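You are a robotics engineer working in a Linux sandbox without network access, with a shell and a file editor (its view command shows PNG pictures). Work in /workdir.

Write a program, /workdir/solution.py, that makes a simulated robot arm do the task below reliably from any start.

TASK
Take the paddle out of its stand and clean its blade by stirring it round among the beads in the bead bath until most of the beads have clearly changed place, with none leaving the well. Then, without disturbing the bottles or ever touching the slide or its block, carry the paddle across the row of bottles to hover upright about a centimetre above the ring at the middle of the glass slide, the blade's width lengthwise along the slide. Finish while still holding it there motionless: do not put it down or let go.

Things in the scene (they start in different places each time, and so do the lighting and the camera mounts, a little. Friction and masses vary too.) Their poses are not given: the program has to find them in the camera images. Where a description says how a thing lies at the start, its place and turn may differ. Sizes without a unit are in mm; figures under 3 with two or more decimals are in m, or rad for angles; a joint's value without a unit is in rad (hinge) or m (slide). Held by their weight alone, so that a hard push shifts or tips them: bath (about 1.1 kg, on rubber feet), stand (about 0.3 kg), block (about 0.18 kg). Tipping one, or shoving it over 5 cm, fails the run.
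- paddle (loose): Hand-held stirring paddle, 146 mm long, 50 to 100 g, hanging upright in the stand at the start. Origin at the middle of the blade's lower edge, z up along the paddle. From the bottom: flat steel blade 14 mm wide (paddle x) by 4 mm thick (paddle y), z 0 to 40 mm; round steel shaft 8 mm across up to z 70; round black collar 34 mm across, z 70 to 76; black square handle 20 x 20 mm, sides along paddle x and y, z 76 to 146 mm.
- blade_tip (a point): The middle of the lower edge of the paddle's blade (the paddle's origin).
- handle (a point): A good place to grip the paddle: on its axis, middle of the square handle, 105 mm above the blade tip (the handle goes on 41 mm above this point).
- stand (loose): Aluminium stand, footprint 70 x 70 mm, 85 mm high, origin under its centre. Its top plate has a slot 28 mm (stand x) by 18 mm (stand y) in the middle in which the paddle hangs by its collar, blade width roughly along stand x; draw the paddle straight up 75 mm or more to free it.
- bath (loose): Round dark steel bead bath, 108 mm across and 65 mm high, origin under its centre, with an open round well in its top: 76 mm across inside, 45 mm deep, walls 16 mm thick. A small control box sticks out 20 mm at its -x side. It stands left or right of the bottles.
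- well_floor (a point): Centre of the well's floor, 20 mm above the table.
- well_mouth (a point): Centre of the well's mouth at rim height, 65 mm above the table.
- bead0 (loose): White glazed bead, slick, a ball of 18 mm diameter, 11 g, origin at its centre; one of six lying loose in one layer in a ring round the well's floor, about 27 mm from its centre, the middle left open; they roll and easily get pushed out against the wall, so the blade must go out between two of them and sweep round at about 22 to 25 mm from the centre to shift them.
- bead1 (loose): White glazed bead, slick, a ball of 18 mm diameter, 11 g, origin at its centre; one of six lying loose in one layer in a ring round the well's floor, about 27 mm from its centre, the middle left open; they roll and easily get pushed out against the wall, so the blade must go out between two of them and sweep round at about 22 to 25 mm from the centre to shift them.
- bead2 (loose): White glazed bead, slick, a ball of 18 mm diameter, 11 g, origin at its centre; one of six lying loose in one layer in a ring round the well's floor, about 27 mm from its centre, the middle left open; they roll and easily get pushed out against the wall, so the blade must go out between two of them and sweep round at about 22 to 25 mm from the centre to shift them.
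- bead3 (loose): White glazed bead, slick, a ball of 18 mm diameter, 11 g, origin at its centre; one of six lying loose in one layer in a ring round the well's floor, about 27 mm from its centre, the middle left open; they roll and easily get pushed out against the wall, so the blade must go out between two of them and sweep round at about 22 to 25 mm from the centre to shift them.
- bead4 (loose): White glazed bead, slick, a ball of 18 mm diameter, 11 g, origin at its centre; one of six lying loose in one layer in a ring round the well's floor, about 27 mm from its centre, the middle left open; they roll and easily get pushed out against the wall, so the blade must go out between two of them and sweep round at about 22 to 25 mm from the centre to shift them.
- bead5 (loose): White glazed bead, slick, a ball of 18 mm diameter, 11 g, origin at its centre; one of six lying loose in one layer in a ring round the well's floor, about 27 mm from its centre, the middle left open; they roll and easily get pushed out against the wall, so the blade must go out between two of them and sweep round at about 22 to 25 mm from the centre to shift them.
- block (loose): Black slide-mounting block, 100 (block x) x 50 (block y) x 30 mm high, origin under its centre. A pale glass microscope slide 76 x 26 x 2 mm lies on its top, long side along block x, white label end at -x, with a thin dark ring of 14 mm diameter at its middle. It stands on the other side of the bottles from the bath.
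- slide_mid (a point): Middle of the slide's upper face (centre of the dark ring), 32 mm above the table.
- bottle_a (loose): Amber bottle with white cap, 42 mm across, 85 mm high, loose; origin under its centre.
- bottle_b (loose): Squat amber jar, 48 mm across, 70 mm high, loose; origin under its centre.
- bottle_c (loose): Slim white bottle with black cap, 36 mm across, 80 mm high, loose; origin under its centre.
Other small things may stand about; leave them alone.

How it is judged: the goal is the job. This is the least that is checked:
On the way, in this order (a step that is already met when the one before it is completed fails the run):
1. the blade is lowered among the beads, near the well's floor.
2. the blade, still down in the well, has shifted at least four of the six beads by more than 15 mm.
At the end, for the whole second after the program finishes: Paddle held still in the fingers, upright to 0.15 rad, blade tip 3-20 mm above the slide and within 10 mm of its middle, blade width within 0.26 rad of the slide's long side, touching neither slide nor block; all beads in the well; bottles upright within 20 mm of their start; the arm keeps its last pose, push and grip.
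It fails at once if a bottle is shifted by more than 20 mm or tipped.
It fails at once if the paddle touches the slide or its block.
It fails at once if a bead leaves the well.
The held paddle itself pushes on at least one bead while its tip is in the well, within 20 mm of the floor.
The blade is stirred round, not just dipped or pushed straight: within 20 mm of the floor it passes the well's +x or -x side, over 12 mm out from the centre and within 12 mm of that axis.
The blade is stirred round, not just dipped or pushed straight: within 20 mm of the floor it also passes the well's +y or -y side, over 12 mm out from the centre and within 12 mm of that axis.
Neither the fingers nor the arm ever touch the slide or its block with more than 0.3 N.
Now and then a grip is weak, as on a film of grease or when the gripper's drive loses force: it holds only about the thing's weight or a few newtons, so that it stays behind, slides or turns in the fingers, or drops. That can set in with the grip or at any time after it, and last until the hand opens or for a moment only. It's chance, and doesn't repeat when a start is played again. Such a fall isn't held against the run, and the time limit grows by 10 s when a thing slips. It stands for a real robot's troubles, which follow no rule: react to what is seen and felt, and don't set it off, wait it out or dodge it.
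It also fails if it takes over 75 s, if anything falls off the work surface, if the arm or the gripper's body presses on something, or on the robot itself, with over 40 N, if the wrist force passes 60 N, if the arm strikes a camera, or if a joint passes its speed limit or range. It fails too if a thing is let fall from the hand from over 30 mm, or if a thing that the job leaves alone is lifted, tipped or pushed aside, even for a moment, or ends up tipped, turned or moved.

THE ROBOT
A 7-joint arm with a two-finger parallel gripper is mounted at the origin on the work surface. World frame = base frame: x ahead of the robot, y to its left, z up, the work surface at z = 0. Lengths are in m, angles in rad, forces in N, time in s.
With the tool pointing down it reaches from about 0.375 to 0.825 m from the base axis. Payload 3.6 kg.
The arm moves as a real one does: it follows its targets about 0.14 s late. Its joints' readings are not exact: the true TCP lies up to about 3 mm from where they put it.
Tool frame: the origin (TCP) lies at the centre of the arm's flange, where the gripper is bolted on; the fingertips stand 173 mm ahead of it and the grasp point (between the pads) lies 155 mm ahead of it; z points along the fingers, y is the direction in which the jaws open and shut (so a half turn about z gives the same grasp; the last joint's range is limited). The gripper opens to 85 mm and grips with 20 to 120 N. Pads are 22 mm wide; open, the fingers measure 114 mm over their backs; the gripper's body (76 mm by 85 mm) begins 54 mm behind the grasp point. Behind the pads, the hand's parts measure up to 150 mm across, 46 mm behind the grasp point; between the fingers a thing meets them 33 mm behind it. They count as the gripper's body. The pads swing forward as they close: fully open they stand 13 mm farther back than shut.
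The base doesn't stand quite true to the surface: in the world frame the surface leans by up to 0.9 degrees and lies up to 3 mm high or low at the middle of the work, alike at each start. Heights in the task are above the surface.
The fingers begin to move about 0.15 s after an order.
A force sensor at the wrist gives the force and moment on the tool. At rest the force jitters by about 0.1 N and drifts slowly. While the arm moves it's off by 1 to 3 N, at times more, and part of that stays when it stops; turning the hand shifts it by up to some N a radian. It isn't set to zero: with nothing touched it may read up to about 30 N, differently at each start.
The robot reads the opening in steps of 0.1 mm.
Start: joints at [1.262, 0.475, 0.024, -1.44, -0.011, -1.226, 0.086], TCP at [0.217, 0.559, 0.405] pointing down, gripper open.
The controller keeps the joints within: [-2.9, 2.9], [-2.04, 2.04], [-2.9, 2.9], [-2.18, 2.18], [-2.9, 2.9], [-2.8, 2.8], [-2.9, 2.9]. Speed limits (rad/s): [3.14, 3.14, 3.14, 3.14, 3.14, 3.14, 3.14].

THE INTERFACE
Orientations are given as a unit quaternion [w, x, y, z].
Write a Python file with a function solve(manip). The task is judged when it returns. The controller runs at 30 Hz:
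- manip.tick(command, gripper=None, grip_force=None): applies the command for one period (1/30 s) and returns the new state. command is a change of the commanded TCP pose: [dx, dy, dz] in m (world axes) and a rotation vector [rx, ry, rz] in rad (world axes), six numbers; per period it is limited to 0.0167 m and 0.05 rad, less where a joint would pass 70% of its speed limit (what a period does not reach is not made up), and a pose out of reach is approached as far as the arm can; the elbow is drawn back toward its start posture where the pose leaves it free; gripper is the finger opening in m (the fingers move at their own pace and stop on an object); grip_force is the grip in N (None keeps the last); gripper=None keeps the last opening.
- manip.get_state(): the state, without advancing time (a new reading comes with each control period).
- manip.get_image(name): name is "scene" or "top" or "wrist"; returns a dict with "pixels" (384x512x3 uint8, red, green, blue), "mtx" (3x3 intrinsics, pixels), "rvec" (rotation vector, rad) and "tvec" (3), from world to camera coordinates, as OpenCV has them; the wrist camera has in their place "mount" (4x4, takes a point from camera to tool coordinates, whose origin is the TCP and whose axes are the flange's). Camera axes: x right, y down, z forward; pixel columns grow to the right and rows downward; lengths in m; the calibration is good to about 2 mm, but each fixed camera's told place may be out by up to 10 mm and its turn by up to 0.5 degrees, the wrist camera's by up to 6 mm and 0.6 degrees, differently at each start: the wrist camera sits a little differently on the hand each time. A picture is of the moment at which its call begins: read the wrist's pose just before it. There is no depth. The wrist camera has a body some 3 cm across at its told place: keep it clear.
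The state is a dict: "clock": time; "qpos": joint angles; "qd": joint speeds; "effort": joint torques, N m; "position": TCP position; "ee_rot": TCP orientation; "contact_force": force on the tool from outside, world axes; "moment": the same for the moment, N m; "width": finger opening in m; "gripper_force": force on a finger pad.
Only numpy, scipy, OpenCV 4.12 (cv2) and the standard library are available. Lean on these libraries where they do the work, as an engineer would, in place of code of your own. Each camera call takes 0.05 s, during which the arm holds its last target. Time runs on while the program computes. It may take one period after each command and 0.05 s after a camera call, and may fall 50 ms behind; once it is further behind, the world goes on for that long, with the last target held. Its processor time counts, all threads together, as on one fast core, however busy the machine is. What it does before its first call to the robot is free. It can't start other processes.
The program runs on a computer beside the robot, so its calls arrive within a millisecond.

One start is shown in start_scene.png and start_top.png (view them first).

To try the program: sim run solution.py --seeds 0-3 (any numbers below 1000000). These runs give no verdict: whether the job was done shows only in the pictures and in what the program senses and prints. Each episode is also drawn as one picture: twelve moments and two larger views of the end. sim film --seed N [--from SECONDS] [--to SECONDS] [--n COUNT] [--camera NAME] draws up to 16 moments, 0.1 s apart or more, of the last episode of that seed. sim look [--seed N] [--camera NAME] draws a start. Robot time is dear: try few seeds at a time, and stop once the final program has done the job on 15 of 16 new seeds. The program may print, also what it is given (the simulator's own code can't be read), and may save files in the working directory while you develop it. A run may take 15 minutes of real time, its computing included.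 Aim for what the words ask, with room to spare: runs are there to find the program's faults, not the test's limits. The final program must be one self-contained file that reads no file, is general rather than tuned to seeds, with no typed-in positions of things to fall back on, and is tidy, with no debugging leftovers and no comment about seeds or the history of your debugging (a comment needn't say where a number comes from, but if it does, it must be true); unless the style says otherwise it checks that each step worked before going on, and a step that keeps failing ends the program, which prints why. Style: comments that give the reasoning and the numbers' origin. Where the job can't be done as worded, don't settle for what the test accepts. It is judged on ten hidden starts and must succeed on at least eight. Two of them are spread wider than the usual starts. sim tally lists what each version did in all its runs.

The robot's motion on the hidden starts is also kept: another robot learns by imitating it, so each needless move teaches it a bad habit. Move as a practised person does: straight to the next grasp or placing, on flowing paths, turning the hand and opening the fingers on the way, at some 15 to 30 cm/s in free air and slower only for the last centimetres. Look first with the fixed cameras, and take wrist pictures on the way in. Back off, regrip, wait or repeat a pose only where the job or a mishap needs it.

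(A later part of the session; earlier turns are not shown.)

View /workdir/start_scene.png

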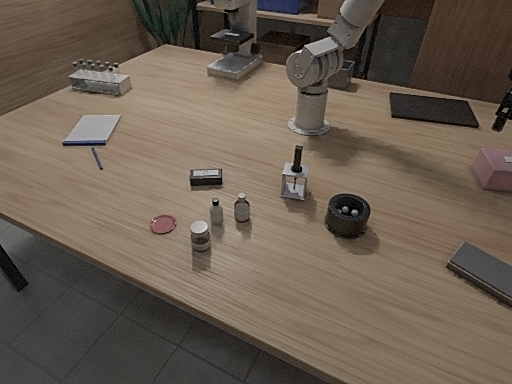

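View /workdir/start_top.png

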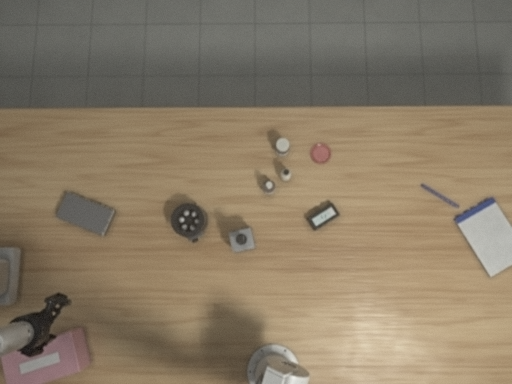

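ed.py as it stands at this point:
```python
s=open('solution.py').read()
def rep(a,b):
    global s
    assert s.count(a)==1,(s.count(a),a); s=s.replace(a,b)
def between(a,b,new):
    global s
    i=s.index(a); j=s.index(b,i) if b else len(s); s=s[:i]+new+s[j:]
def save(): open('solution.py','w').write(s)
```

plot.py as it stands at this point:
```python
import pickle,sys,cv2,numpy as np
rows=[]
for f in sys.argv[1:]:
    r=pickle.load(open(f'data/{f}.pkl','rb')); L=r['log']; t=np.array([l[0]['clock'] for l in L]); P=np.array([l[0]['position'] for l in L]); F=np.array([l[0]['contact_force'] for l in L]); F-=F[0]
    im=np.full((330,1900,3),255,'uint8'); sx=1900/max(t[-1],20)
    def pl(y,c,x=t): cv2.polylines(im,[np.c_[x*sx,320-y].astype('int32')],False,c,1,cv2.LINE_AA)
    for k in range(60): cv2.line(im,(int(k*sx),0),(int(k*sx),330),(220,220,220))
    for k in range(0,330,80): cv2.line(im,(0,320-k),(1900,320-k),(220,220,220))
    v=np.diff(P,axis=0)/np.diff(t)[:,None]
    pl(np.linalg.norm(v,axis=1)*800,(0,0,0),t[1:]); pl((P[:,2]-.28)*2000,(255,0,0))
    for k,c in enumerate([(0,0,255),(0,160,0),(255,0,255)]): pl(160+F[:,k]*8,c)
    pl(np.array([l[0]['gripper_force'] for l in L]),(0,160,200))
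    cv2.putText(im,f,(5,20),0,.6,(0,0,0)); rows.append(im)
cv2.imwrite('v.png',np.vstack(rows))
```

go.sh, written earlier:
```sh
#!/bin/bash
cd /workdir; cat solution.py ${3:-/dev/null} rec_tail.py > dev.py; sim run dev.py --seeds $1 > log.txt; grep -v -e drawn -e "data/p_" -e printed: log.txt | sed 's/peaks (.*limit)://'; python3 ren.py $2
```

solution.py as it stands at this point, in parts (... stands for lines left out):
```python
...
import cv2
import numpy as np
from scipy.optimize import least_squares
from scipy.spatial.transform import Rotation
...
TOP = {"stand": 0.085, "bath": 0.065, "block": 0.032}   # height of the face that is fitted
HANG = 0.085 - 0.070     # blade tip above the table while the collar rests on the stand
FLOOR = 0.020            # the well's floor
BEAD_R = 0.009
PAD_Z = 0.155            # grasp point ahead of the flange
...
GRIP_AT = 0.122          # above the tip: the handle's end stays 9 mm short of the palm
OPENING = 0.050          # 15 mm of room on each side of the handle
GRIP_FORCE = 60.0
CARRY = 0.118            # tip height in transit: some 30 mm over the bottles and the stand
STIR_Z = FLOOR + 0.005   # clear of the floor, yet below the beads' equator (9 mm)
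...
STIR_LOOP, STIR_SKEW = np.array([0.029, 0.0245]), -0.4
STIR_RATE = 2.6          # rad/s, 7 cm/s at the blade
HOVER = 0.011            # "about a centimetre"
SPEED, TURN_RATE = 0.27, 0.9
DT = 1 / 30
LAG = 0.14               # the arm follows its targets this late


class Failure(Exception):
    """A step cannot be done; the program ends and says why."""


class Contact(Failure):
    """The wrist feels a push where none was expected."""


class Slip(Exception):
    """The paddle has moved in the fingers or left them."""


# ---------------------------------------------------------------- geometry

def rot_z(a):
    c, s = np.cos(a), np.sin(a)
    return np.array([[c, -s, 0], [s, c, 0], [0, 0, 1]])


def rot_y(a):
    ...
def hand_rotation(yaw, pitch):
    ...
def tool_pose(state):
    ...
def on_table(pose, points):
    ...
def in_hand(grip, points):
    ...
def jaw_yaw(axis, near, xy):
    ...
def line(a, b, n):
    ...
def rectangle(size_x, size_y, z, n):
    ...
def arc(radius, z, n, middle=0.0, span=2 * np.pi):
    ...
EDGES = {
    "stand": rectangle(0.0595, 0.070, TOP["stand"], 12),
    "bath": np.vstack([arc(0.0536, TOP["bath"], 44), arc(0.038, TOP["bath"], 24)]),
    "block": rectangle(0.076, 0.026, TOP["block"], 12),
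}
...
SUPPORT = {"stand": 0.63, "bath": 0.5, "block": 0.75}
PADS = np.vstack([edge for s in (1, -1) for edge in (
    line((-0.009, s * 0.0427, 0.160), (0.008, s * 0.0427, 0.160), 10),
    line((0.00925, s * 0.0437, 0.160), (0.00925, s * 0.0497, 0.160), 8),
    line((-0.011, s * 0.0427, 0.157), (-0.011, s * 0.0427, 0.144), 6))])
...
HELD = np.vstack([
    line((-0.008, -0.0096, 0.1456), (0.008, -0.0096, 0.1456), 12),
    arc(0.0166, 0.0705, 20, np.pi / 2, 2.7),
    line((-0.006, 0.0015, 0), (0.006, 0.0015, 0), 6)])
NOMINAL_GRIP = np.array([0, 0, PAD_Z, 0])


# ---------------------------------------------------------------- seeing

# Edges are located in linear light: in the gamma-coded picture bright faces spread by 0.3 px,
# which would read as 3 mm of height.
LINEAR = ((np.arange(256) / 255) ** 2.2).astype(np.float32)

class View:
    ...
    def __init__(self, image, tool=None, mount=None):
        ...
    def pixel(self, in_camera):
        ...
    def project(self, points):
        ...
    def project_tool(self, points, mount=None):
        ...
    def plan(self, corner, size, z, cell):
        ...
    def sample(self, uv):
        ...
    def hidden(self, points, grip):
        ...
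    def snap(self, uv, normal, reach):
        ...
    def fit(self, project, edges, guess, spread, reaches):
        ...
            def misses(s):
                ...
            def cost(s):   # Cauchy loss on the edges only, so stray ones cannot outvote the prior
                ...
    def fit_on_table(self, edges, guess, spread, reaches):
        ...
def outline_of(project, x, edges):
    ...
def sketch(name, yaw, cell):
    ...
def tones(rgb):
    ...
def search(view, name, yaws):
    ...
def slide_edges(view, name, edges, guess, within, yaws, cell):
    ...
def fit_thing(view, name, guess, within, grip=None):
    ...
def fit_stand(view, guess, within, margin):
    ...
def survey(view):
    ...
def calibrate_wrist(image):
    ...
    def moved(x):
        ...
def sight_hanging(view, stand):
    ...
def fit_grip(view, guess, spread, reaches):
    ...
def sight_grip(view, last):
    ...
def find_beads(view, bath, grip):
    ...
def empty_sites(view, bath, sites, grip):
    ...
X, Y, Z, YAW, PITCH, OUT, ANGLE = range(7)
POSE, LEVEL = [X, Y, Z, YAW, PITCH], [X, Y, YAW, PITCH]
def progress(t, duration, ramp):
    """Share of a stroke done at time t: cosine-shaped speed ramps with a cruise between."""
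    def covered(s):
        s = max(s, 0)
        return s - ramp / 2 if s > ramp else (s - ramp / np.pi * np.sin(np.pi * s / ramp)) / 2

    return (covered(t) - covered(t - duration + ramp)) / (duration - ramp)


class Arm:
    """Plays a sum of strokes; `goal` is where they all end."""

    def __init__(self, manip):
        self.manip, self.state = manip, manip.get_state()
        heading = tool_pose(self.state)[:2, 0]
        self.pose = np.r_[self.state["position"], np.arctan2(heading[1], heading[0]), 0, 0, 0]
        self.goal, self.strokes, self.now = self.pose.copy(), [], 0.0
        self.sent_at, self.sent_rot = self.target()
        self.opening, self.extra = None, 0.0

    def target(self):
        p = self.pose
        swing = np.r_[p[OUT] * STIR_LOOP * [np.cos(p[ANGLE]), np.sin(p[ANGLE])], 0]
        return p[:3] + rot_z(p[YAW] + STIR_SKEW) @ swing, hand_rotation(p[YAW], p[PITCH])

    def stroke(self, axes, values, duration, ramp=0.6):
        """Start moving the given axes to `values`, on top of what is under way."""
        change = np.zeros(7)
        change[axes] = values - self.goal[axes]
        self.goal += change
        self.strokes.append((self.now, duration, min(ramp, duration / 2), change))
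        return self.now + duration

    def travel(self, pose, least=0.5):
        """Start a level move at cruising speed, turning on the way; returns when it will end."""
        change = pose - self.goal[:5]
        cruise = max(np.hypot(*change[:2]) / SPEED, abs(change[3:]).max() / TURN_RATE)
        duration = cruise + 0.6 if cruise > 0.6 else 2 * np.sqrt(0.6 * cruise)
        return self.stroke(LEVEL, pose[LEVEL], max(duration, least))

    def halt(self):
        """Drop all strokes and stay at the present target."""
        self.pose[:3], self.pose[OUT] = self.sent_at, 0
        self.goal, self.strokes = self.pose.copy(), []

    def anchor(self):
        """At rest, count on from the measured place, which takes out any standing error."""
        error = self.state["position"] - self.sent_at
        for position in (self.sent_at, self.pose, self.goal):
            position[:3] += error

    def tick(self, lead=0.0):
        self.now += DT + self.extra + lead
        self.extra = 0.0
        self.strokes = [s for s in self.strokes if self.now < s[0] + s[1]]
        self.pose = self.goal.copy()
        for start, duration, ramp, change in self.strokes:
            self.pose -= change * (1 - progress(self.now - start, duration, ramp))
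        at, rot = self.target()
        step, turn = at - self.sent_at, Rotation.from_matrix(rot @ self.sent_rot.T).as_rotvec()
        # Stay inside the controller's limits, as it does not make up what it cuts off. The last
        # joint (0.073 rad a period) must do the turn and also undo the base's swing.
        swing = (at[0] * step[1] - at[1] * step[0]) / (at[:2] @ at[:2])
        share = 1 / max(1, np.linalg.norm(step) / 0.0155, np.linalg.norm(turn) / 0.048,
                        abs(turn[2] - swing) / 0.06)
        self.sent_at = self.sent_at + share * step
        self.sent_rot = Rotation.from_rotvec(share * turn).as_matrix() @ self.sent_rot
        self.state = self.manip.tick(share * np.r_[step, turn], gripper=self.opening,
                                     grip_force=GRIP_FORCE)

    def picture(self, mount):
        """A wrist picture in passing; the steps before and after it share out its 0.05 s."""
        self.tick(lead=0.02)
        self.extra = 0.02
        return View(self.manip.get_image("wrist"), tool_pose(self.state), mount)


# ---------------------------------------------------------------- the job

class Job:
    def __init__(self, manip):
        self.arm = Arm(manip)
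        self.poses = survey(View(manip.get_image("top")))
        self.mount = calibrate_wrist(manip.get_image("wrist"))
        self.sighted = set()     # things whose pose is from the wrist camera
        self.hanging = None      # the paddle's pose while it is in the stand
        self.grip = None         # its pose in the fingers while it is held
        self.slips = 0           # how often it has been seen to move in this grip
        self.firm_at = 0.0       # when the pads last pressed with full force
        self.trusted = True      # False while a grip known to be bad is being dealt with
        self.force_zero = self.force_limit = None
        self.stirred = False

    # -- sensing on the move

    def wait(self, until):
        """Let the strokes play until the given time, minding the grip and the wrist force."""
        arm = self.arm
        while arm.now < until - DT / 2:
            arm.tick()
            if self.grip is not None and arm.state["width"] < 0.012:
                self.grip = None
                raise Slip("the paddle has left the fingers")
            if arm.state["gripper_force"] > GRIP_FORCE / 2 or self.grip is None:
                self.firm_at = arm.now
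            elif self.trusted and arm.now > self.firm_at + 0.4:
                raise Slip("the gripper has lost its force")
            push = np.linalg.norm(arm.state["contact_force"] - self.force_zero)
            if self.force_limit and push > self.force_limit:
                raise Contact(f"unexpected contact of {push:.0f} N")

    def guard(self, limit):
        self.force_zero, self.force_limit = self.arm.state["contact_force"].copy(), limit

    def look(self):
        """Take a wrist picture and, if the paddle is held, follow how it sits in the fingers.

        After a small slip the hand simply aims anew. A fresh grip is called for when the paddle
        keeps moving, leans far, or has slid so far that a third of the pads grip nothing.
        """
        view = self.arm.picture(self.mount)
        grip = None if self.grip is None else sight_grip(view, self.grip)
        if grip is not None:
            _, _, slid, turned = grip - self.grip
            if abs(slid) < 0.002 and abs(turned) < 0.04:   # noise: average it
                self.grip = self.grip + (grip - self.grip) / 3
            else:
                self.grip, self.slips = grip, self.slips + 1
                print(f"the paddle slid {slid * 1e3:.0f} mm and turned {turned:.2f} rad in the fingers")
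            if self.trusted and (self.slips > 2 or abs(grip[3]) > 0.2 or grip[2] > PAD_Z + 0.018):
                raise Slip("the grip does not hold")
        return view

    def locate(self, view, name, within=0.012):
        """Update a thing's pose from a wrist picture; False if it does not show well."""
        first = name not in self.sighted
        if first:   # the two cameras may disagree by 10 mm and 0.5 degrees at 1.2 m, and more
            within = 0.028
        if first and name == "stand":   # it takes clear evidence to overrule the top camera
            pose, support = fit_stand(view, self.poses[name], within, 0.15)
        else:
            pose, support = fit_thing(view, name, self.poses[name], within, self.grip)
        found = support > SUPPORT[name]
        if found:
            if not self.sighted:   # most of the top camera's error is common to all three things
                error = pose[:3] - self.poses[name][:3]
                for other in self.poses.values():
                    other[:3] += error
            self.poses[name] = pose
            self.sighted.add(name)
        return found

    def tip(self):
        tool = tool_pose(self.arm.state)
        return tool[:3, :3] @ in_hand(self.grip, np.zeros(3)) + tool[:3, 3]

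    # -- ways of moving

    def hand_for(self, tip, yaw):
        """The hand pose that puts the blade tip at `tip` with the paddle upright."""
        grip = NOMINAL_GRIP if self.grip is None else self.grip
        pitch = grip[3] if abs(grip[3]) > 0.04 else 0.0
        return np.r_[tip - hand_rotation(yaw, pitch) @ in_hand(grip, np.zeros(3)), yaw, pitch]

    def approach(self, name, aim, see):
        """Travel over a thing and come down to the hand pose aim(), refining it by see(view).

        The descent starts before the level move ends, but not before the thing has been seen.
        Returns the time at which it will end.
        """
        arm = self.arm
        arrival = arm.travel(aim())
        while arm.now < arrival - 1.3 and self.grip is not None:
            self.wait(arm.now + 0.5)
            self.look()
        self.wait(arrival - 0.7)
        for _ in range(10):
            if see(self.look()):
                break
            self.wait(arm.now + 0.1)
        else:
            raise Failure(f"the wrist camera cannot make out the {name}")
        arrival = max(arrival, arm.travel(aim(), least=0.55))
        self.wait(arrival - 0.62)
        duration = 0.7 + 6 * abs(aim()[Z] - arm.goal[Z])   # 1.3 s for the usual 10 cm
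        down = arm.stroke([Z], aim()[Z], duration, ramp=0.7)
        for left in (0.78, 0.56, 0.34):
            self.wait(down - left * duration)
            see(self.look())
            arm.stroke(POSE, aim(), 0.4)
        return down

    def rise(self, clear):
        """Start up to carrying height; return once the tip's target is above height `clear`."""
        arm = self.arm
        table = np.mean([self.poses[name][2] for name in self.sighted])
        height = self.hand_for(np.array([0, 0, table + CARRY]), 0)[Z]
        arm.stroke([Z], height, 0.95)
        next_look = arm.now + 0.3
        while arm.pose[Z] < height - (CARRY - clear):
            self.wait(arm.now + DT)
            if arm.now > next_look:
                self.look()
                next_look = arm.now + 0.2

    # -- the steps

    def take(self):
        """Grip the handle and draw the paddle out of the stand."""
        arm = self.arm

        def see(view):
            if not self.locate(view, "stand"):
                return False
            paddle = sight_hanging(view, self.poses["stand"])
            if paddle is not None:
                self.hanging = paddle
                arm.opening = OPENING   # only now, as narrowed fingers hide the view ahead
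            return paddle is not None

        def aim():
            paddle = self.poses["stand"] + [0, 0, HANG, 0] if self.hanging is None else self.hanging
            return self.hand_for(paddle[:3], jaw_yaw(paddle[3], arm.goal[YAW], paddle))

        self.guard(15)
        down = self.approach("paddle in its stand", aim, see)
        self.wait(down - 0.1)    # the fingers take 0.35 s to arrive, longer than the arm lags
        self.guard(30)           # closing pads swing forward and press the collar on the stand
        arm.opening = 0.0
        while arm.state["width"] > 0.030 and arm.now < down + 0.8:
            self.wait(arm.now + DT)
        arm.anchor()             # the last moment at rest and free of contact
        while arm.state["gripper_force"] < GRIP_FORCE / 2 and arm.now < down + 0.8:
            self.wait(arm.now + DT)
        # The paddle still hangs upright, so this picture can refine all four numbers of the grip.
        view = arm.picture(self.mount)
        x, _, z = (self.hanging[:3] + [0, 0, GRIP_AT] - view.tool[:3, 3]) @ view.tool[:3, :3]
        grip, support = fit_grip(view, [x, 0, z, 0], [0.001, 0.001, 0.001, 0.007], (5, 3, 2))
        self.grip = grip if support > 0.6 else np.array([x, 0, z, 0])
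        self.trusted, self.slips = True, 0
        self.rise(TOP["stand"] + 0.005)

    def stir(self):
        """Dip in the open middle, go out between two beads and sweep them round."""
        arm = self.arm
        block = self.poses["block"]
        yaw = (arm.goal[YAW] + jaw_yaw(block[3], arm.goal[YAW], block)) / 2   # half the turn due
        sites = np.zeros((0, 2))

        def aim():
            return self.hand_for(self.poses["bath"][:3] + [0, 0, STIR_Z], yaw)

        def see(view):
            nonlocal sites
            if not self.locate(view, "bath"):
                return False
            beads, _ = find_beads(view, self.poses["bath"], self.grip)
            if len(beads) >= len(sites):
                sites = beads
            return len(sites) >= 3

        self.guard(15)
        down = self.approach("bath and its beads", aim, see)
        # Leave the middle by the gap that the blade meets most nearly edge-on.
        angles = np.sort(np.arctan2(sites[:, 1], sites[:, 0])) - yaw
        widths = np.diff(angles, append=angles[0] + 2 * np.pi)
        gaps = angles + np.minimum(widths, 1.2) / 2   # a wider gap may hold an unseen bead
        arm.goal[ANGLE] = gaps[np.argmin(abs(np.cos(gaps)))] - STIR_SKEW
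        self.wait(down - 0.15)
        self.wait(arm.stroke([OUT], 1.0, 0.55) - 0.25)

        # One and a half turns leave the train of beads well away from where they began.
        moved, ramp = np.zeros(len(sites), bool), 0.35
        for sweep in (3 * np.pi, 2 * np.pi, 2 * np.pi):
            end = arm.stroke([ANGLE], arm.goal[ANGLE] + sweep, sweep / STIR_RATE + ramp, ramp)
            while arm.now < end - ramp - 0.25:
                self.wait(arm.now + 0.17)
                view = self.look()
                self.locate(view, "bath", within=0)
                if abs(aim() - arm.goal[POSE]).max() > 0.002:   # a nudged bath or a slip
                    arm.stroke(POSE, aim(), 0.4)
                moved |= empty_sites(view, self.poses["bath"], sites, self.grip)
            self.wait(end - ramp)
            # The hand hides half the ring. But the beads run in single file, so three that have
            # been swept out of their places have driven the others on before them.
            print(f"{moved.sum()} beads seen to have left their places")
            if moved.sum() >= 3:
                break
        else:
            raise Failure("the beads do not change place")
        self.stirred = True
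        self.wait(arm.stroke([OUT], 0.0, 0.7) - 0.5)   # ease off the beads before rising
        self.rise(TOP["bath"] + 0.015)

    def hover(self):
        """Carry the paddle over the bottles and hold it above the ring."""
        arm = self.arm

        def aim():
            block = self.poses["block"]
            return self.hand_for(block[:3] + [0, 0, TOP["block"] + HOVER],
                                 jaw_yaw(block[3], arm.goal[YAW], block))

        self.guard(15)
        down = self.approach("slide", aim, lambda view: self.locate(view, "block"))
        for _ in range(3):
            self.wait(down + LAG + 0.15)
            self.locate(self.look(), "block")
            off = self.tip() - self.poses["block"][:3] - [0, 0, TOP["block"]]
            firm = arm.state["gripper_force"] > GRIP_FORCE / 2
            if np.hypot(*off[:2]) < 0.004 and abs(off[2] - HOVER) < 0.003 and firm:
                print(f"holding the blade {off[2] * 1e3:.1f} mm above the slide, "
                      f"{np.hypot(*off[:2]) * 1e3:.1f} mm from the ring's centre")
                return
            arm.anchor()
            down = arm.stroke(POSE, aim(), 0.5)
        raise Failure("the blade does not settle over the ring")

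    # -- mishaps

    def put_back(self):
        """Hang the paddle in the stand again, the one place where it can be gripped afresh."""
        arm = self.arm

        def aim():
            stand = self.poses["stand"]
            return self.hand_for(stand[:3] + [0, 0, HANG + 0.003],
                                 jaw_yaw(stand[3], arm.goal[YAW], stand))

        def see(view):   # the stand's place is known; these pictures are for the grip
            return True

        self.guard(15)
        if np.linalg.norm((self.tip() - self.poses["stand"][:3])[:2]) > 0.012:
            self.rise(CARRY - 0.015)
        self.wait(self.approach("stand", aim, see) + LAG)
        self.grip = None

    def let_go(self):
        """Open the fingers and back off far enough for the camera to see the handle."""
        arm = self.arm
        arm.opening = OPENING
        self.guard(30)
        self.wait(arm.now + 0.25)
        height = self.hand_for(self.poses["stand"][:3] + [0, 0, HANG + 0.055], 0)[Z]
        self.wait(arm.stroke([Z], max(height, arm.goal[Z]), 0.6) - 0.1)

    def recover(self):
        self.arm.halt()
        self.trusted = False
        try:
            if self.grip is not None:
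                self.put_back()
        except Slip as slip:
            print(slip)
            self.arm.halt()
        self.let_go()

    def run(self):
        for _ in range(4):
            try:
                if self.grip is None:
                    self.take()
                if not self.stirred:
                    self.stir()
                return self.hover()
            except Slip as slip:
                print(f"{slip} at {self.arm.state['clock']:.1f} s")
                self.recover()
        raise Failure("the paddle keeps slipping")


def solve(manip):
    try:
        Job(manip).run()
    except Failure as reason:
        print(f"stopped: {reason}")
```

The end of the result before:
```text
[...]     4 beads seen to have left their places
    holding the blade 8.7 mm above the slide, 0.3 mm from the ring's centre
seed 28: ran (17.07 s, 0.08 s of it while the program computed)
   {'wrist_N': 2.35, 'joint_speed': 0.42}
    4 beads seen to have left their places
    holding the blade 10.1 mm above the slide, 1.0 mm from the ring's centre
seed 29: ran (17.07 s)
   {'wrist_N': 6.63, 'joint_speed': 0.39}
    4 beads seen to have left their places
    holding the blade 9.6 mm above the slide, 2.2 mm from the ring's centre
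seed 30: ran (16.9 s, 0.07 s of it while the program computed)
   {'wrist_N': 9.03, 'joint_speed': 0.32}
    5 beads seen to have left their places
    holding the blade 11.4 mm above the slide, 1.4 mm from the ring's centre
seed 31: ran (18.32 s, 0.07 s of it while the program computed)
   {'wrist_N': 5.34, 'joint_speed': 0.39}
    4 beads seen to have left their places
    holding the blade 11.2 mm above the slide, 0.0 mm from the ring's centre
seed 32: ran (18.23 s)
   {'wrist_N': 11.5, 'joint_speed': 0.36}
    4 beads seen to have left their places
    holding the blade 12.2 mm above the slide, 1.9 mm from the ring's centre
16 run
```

```bash
cd /workdir; python3 - <<'E'
from ed import *
between("        The descent starts before the level","    def rise",'''        The descent is two overlapping halves. The first ends clear of the thing and starts on
        the rough pose, before the level move is over; the second starts only once the thing has
        been seen and the hand is nearly over it. Returns the time at which it will end.
        """
        arm = self.arm
        arrival = arm.travel(aim())
        while arm.now < arrival - 1.3 and self.grip is not None:
            self.wait(arm.now + 0.5)
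            self.look()
        self.wait(arrival - 0.65)
        drop = aim()[Z] - arm.goal[Z]
        half = 0.5 + 4 * abs(drop)   # 0.9 s for each half of the usual 10 cm
        start, down, seen = arm.now, np.inf, False
        arm.stroke([Z], arm.goal[Z] + drop / 2, half)
        while arm.now < down - 0.45:
            next_look = arm.now + 0.225
            seen |= see(self.look())
            arm.travel(aim(), least=0.45)
            if down < np.inf:
                arm.stroke([Z], aim()[Z], 0.45)
            self.wait(next_look)
            left = arm.goal - arm.pose
            over = np.hypot(left[X], left[Y]) < 0.02 and abs(left[[YAW, PITCH]]).max() < 0.1
            if down == np.inf and seen and over and arm.now > start + 0.4 * half:
                down = arm.stroke([Z], aim()[Z], half)
            if not seen and arm.now > start + 3:
                raise Failure(f"the wrist camera cannot make out the {name}")
        return down

''')
between("        for _ in range(3):\n            self.wait(down + LAG","            self.locate(self.look(), \"block\")",'''        for _ in range(3):
            self.wait(down + LAG)
            self.settle()
''')
rep("    # -- the steps\n",'''    def settle(self):
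        """Wait, a second at most, until the blade tip moves at under 3 mm/s."""
        for _ in range(10):
            before = self.tip()
            self.wait(self.arm.now + 0.1)
            if np.linalg.norm(self.tip() - before) < 0.0003:
                return

    # -- the steps
''')
save()
E
cat > scan.py <<'E'
import pickle,glob,numpy as np,sys
n=0
for f in sorted(sum([glob.glob(f'data/{a}_*.pkl') for a in sys.argv[1:]],[])):
    L=pickle.load(open(f,'rb'))['log']; n+=1
    d=[(round(s['clock'],2),round(s['gripper_force'])) for i,(s,c,g) in enumerate(L) if g==0 and i>25 and L[i-25][2]==0 and s['gripper_force']<50]
    if d: print(f,len(d),d[:8])
print(n)
E
python3 scan.py n1 a b c d
cat > after.py <<'E'


_solve0 = solve
def solve(manip):
    _solve0(manip)
    T = [tool_pose(manip.get_state())] + [tool_pose(manip.tick([0]*6)) for i in range(30)]
    p = np.array([t[:3, 3] + .278 * t[:3, 2] for t in T])
    print('DEV after: drift %.2f mm, top speed %.1f mm/s' % (np.linalg.norm(p - p[0], axis=1).max() * 1e3, np.linalg.norm(np.diff(p, axis=0), axis=1).max() * 3e4))
E
./go.sh 33-36 e after.py; python3 plot.py e_33 e_34 e_35 e_36
```

View /workdir/v.png

```text
data/b_2.pkl 3 [(11.73, 32), (11.77, 10), (11.8, 5)]
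data/b_3.pkl 2 [(22.8, 9), (22.83, 6)]
data/b_5.pkl 5 [(13.36, 32), (13.39, 10), (13.43, 5), (13.46, 4), (13.49, 3)]
data/c_10.pkl 4 [(5.83, 18), (5.86, 9), (5.89, 8), (5.92, 7)]
data/d_25.pkl 4 [(4.83, 32), (4.87, 11), (4.9, 7), (4.93, 6)]
40
seed 33: ran (17.81 s, 0.06 s of it while the program computed)
   {'wrist_N': 12.24, 'joint_speed': 0.42}
    4 beads seen to have left their places
    holding the blade 10.2 mm above the slide, 0.3 mm from the ring's centre
    DEV after: drift 0.14 mm, top speed 1.0 mm/s
seed 34: ran (17.93 s, 0.07 s of it while the program computed)
   {'wrist_N': 10.5, 'joint_speed': 0.31}
    4 beads seen to have left their places
    holding the blade 10.3 mm above the slide, 1.7 mm from the ring's centre
    DEV after: drift 2.16 mm, top speed 3.5 mm/s
seed 35: ran (17.58 s, 0.07 s of it while the program computed)
   {'wrist_N': 12.01, 'joint_speed': 0.37}
    5 beads seen to have left their places
    holding the blade 9.7 mm above the slide, 0.6 mm from the ring's centre
    DEV after: drift 1.45 mm, top speed 7.5 mm/s
seed 36: ran (19.16 s, 0.06 s of it while the program computed)
   {'wrist_N': 10.59, 'joint_speed': 0.31}
    4 beads seen to have left their places
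    holding the blade 10.8 mm above the slide, 0.4 mm from the ring's centre
    DEV after: drift 0.23 mm, top speed 2.2 mm/s
4 run
```

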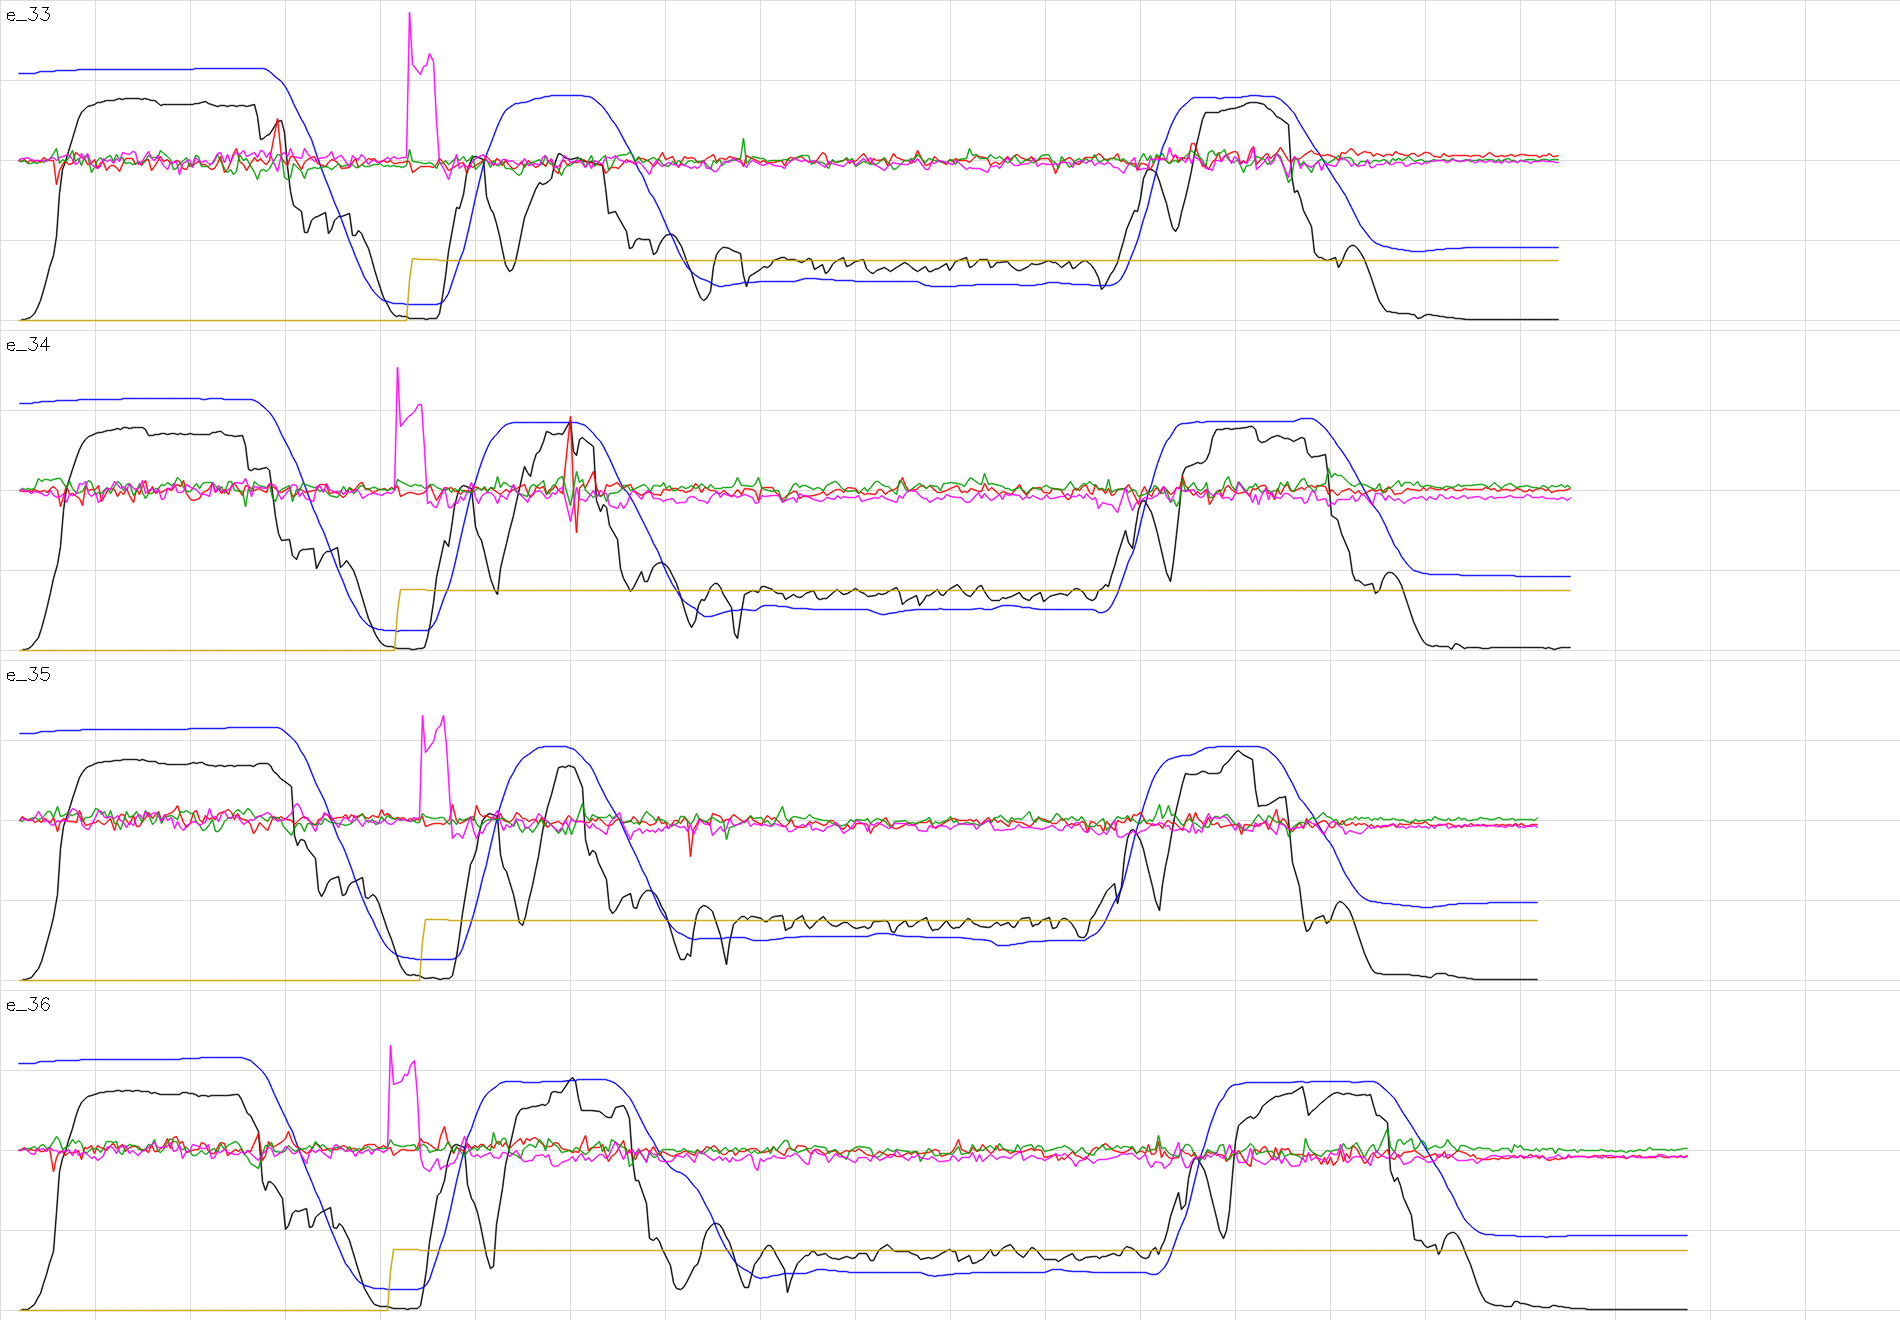

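```bash
cd /workdir; python3 - <<'E'
from ed import *
between("class Contact(Failure)","# ------------",'''class Mishap(Exception):
    """Something went wrong that backing off and trying again may mend."""


class Contact(Mishap):
    """The wrist feels a push where none was expected."""


class Slip(Mishap):
    """The grip does not hold the paddle."""


''')
between("    def halt(self):","    def anchor",'''    def halt(self, gently):
        """Drop all strokes. Gently, level motion runs out in 0.3 s so as not to jolt the paddle."""
        self.pose[:3], self.pose[OUT] = self.sent_at, 0
        change = np.zeros(7)
        change[LEVEL] = 0.3 * self.velocity[LEVEL] * gently
        self.goal = self.pose + change / 2
        self.strokes = [(self.now - 0.3, 0.6, 0.3, change)]   # the second half of a stroke

''')
rep("        self.opening, self.extra = None, 0.0\n","        self.velocity, self.opening, self.extra = np.zeros(7), None, 0.0\n")
between("        self.now += DT + self.extra + lead","        at, rot = self.target()",'''        period, self.extra = DT + self.extra + lead, 0.0
        self.now += period
        self.strokes = [s for s in self.strokes if self.now < s[0] + s[1]]
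        pose = self.goal.copy()
        for start, duration, ramp, change in self.strokes:
            pose -= change * (1 - progress(self.now - start, duration, ramp))
        self.pose, self.velocity = pose, (pose - self.pose) / period
''')
rep('''a second at most, until the blade tip moves at under 3 mm/s."""
        for _ in range(10):''','''0.6 s at most, until the blade tip moves at under 5 mm/s."""
        for _ in range(6):''')
rep("< 0.0003:","< 0.0005:")
rep("""        # The paddle still hangs upright""","""        if arm.state["gripper_force"] < GRIP_FORCE / 2 or not 0.015 < arm.state["width"] < 0.024:
            raise Slip("the fingers did not close firmly on the 20 mm handle")
        # The paddle still hangs upright""")
rep("""        while arm.state["gripper_force"] < GRIP_FORCE / 2 and arm.now < down + 0.8:""","""        while arm.state["gripper_force"] < GRIP_FORCE / 2 and arm.now < down + 0.7:""")
rep("""> 0.030 and arm.now < down + 0.8:""","""> 0.030 and arm.now < down + 0.7:""")
between("    # -- mishaps","def solve",'''    # -- mishaps

    def over_stand(self, point, within):
        return np.linalg.norm(point[:2] - self.poses["stand"][:2]) < within

    def put_back(self):
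        """Hang the paddle in the stand again, the one place where it can be gripped afresh."""
        arm = self.arm

        def aim():
            stand = self.poses["stand"]
            return self.hand_for(stand[:3] + [0, 0, HANG + 0.002],
                                 jaw_yaw(stand[3], arm.goal[YAW], stand))

        def in_slot():
            return self.over_stand(self.tip(), 0.015) and self.tip()[2] < TOP["stand"] - 0.020

        if not in_slot():   # the slot leaves 5 mm of play, so arrive before going down
            self.rise(CARRY - 0.015)
            arrival = arm.travel(aim())
            while arm.now < arrival:
                self.wait(arm.now + 0.3)
                self.look()
        self.guard(8)
        try:   # the stand's place is known; these pictures are for the grip
            self.wait(self.approach("stand", aim, lambda view: True) + LAG)
        except Contact:
            if not (in_slot() and self.tip()[2] < HANG + 0.015):   # else the collar has landed
                raise
            arm.halt(gently=False)
        self.grip = None

    def let_go(self):
        """Open the fingers and back off far enough for the camera to see the handle."""
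        arm = self.arm
        arm.opening, self.force_limit = OPENING, None
        self.wait(arm.now + 0.25)
        height = self.hand_for(self.poses["stand"][:3] + [0, 0, HANG + 0.055], 0)[Z]
        self.wait(arm.stroke([Z], max(height, arm.goal[Z]), 0.6) - 0.1)

    def recover(self, mishap):
        """Get back to where the unfinished step can be begun again."""
        self.arm.halt(gently=isinstance(mishap, Slip))
        self.force_limit = None
        if isinstance(mishap, Slip):
            self.trusted = False
        if self.grip is not None and self.trusted:
            return self.rise(CARRY - 0.015)
        if self.grip is not None:
            self.put_back()
        elif isinstance(mishap, Slip) and not self.over_stand(self.arm.pose, 0.06):
            raise Failure("the paddle has fallen away from its stand, where it cannot be picked up")
        self.let_go()

    def run(self):
        mishap = None
        for _ in range(6):
            try:
                if mishap:
                    self.recover(mishap)
                if self.grip is None:
                    self.take()
                if not self.stirred:
                    self.stir()
                return self.hover()
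            except Mishap as error:
                mishap = error
                print(f"{mishap} at {self.arm.state['clock']:.1f} s")
        raise Failure(f"too many mishaps, the last being that {mishap}")


''')
rep('f"unexpected contact of {push:.0f} N"','f"the wrist felt an unexpected {push:.0f} N"')
save()
r=__import__('pickle').load(open('data/e_34.pkl','rb'))
import numpy as np; np.set_printoptions(precision=1,suppress=True)
for s,c,g in r['log']:
    if 5.8<s['clock']<6.25: print(round(s['clock'],3),c*1e3,s['position']*1e3,s['contact_force'])
E
cat > inj_t.py <<'E'


_solve0 = solve
def solve(manip):
    MODE = '@@'
    S = dict(t0=None, done=False, n=0)
    class F:
        def get_state(s): return manip.get_state()
        def get_image(s, n): return manip.get_image(n)
        def tick(s, c, gripper=None, grip_force=None):
            t = manip.get_state()['clock']
            if gripper == 0 and S['t0'] is None: S['t0'] = t
            if S['t0'] is not None and gripper: S['done'] = True
            on = S['t0'] is not None and not S['done']; dt = t - S['t0'] if on else -1
            fake = None
            if on and MODE == 'behind': gripper = .0205; fake = 60. if dt > .35 else None
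            if on and MODE == 'weak' and dt > 5: fake = 4.
            if on and MODE in ('slide', 'stirslide', 'drop') and dt > (5 if MODE == 'stirslide' else 8.6):
                S['n'] += 1
                if S['n'] <= {'slide': 2, 'stirslide': 3, 'drop': 15}[MODE]: gripper = .0205
            st = dict(manip.tick(c, gripper=gripper, grip_force=grip_force))
            if on and MODE == 'behind' and st['position'][2] > .333: st['width'] = .005
            if fake is not None: st['gripper_force'] = fake
            return st
    _solve0(F())
E
i=40; for m in behind weak slide stirslide; do sed "s/@@/$m/" inj_t.py > inj.py; echo "## $m"; ./go.sh $i f inj.py; i=$((i+1)); done; python3 plot.py f_40 f_41 f_42 f_43
```

View /workdir/v.png

```text
5.817 [  6.   -6.7   0.    0.    0.  -16.6] [ 520.  -114.8  393.9] [-17.8   8.2  14.3]
5.85 [  6.   -6.7   0.    0.    0.  -16.6] [ 526.1 -121.4  393.9] [-17.3   8.4  14.1]
5.883 [  6.   -6.7   0.    0.    0.  -16.6] [ 532.1 -128.1  393.9] [-17.9   9.1  14.7]
5.917 [  9.7 -10.7  -0.1   0.    0.  -26.5] [ 538.2 -134.7  393.9] [-18.3   9.4  15. ]
6.0 [  9.6 -10.6  -0.5   0.    0.  -26.4] [ 554.2 -152.4  393.6] [-8.7  5.7 10.7]
6.033 [  5.9  -6.5  -0.7   0.    0.  -16.1] [ 558.7 -159.4  393.6] [-17.9   7.8  12.8]
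6.067 [  5.7  -6.3  -1.    0.    0.  -15.6] [ 563.2 -166.2  393.7] [-23.2  10.   15. ]
6.1 [  5.4  -5.9  -1.4   0.    0.  -14.7] [ 568.7 -173.   393.4] [-17.7   8.7  13.5]
6.133 [  5.   -5.5  -1.8   0.    0.  -13.8] [ 574.5 -179.7  392.8] [-17.1   9.1  13.5]
6.167 [  7.1  -7.8  -3.8   0.    0.  -19.5] [ 580.1 -186.2  392. ] [-17.6   7.6  13.2]
## behind
seed 40: ran (21.77 s, 0.05 s of it while the program computed)
   {'wrist_N': 8.53, 'joint_speed': 0.29}
    the paddle has left the fingers at 5.0 s
    4 beads seen to have left their places
    holding the blade 8.3 mm above the slide, 0.8 mm from the ring's centre
1 run
## weak
seed 41: ran (23.0 s)
   {'wrist_N': 12.08, 'joint_speed': 0.32}
    the gripper has lost its force at 5.7 s
    4 beads seen to have left their places
    holding the blade 10.5 mm above the slide, 0.9 mm from the ring's centre
1 run
## slide
seed 42: ran (24.83 s)
   {'wrist_N': 7.81, 'joint_speed': 0.35}
    the paddle slid 3 mm and turned 0.02 rad in the fingers
    4 beads seen to have left their places
    the paddle slid 17 mm and turned -0.03 rad in the fingers
    the grip does not hold at 12.7 s
    holding the blade 9.1 mm above the slide, 0.3 mm from the ring's centre
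1 run
## stirslide
seed 43: ran (22.52 s, 0.07 s of it while the program computed)
   {'wrist_N': 13.63, 'joint_speed': 0.37}
    the paddle slid 35 mm and turned 0.07 rad in the fingers
    the grip does not hold at 9.3 s
    the paddle slid -3 mm and turned -0.08 rad in the fingers
    the paddle slid 3 mm and turned -0.01 rad in the fingers
    stopped: the wrist camera cannot make out the bath and its beads
1 run
```

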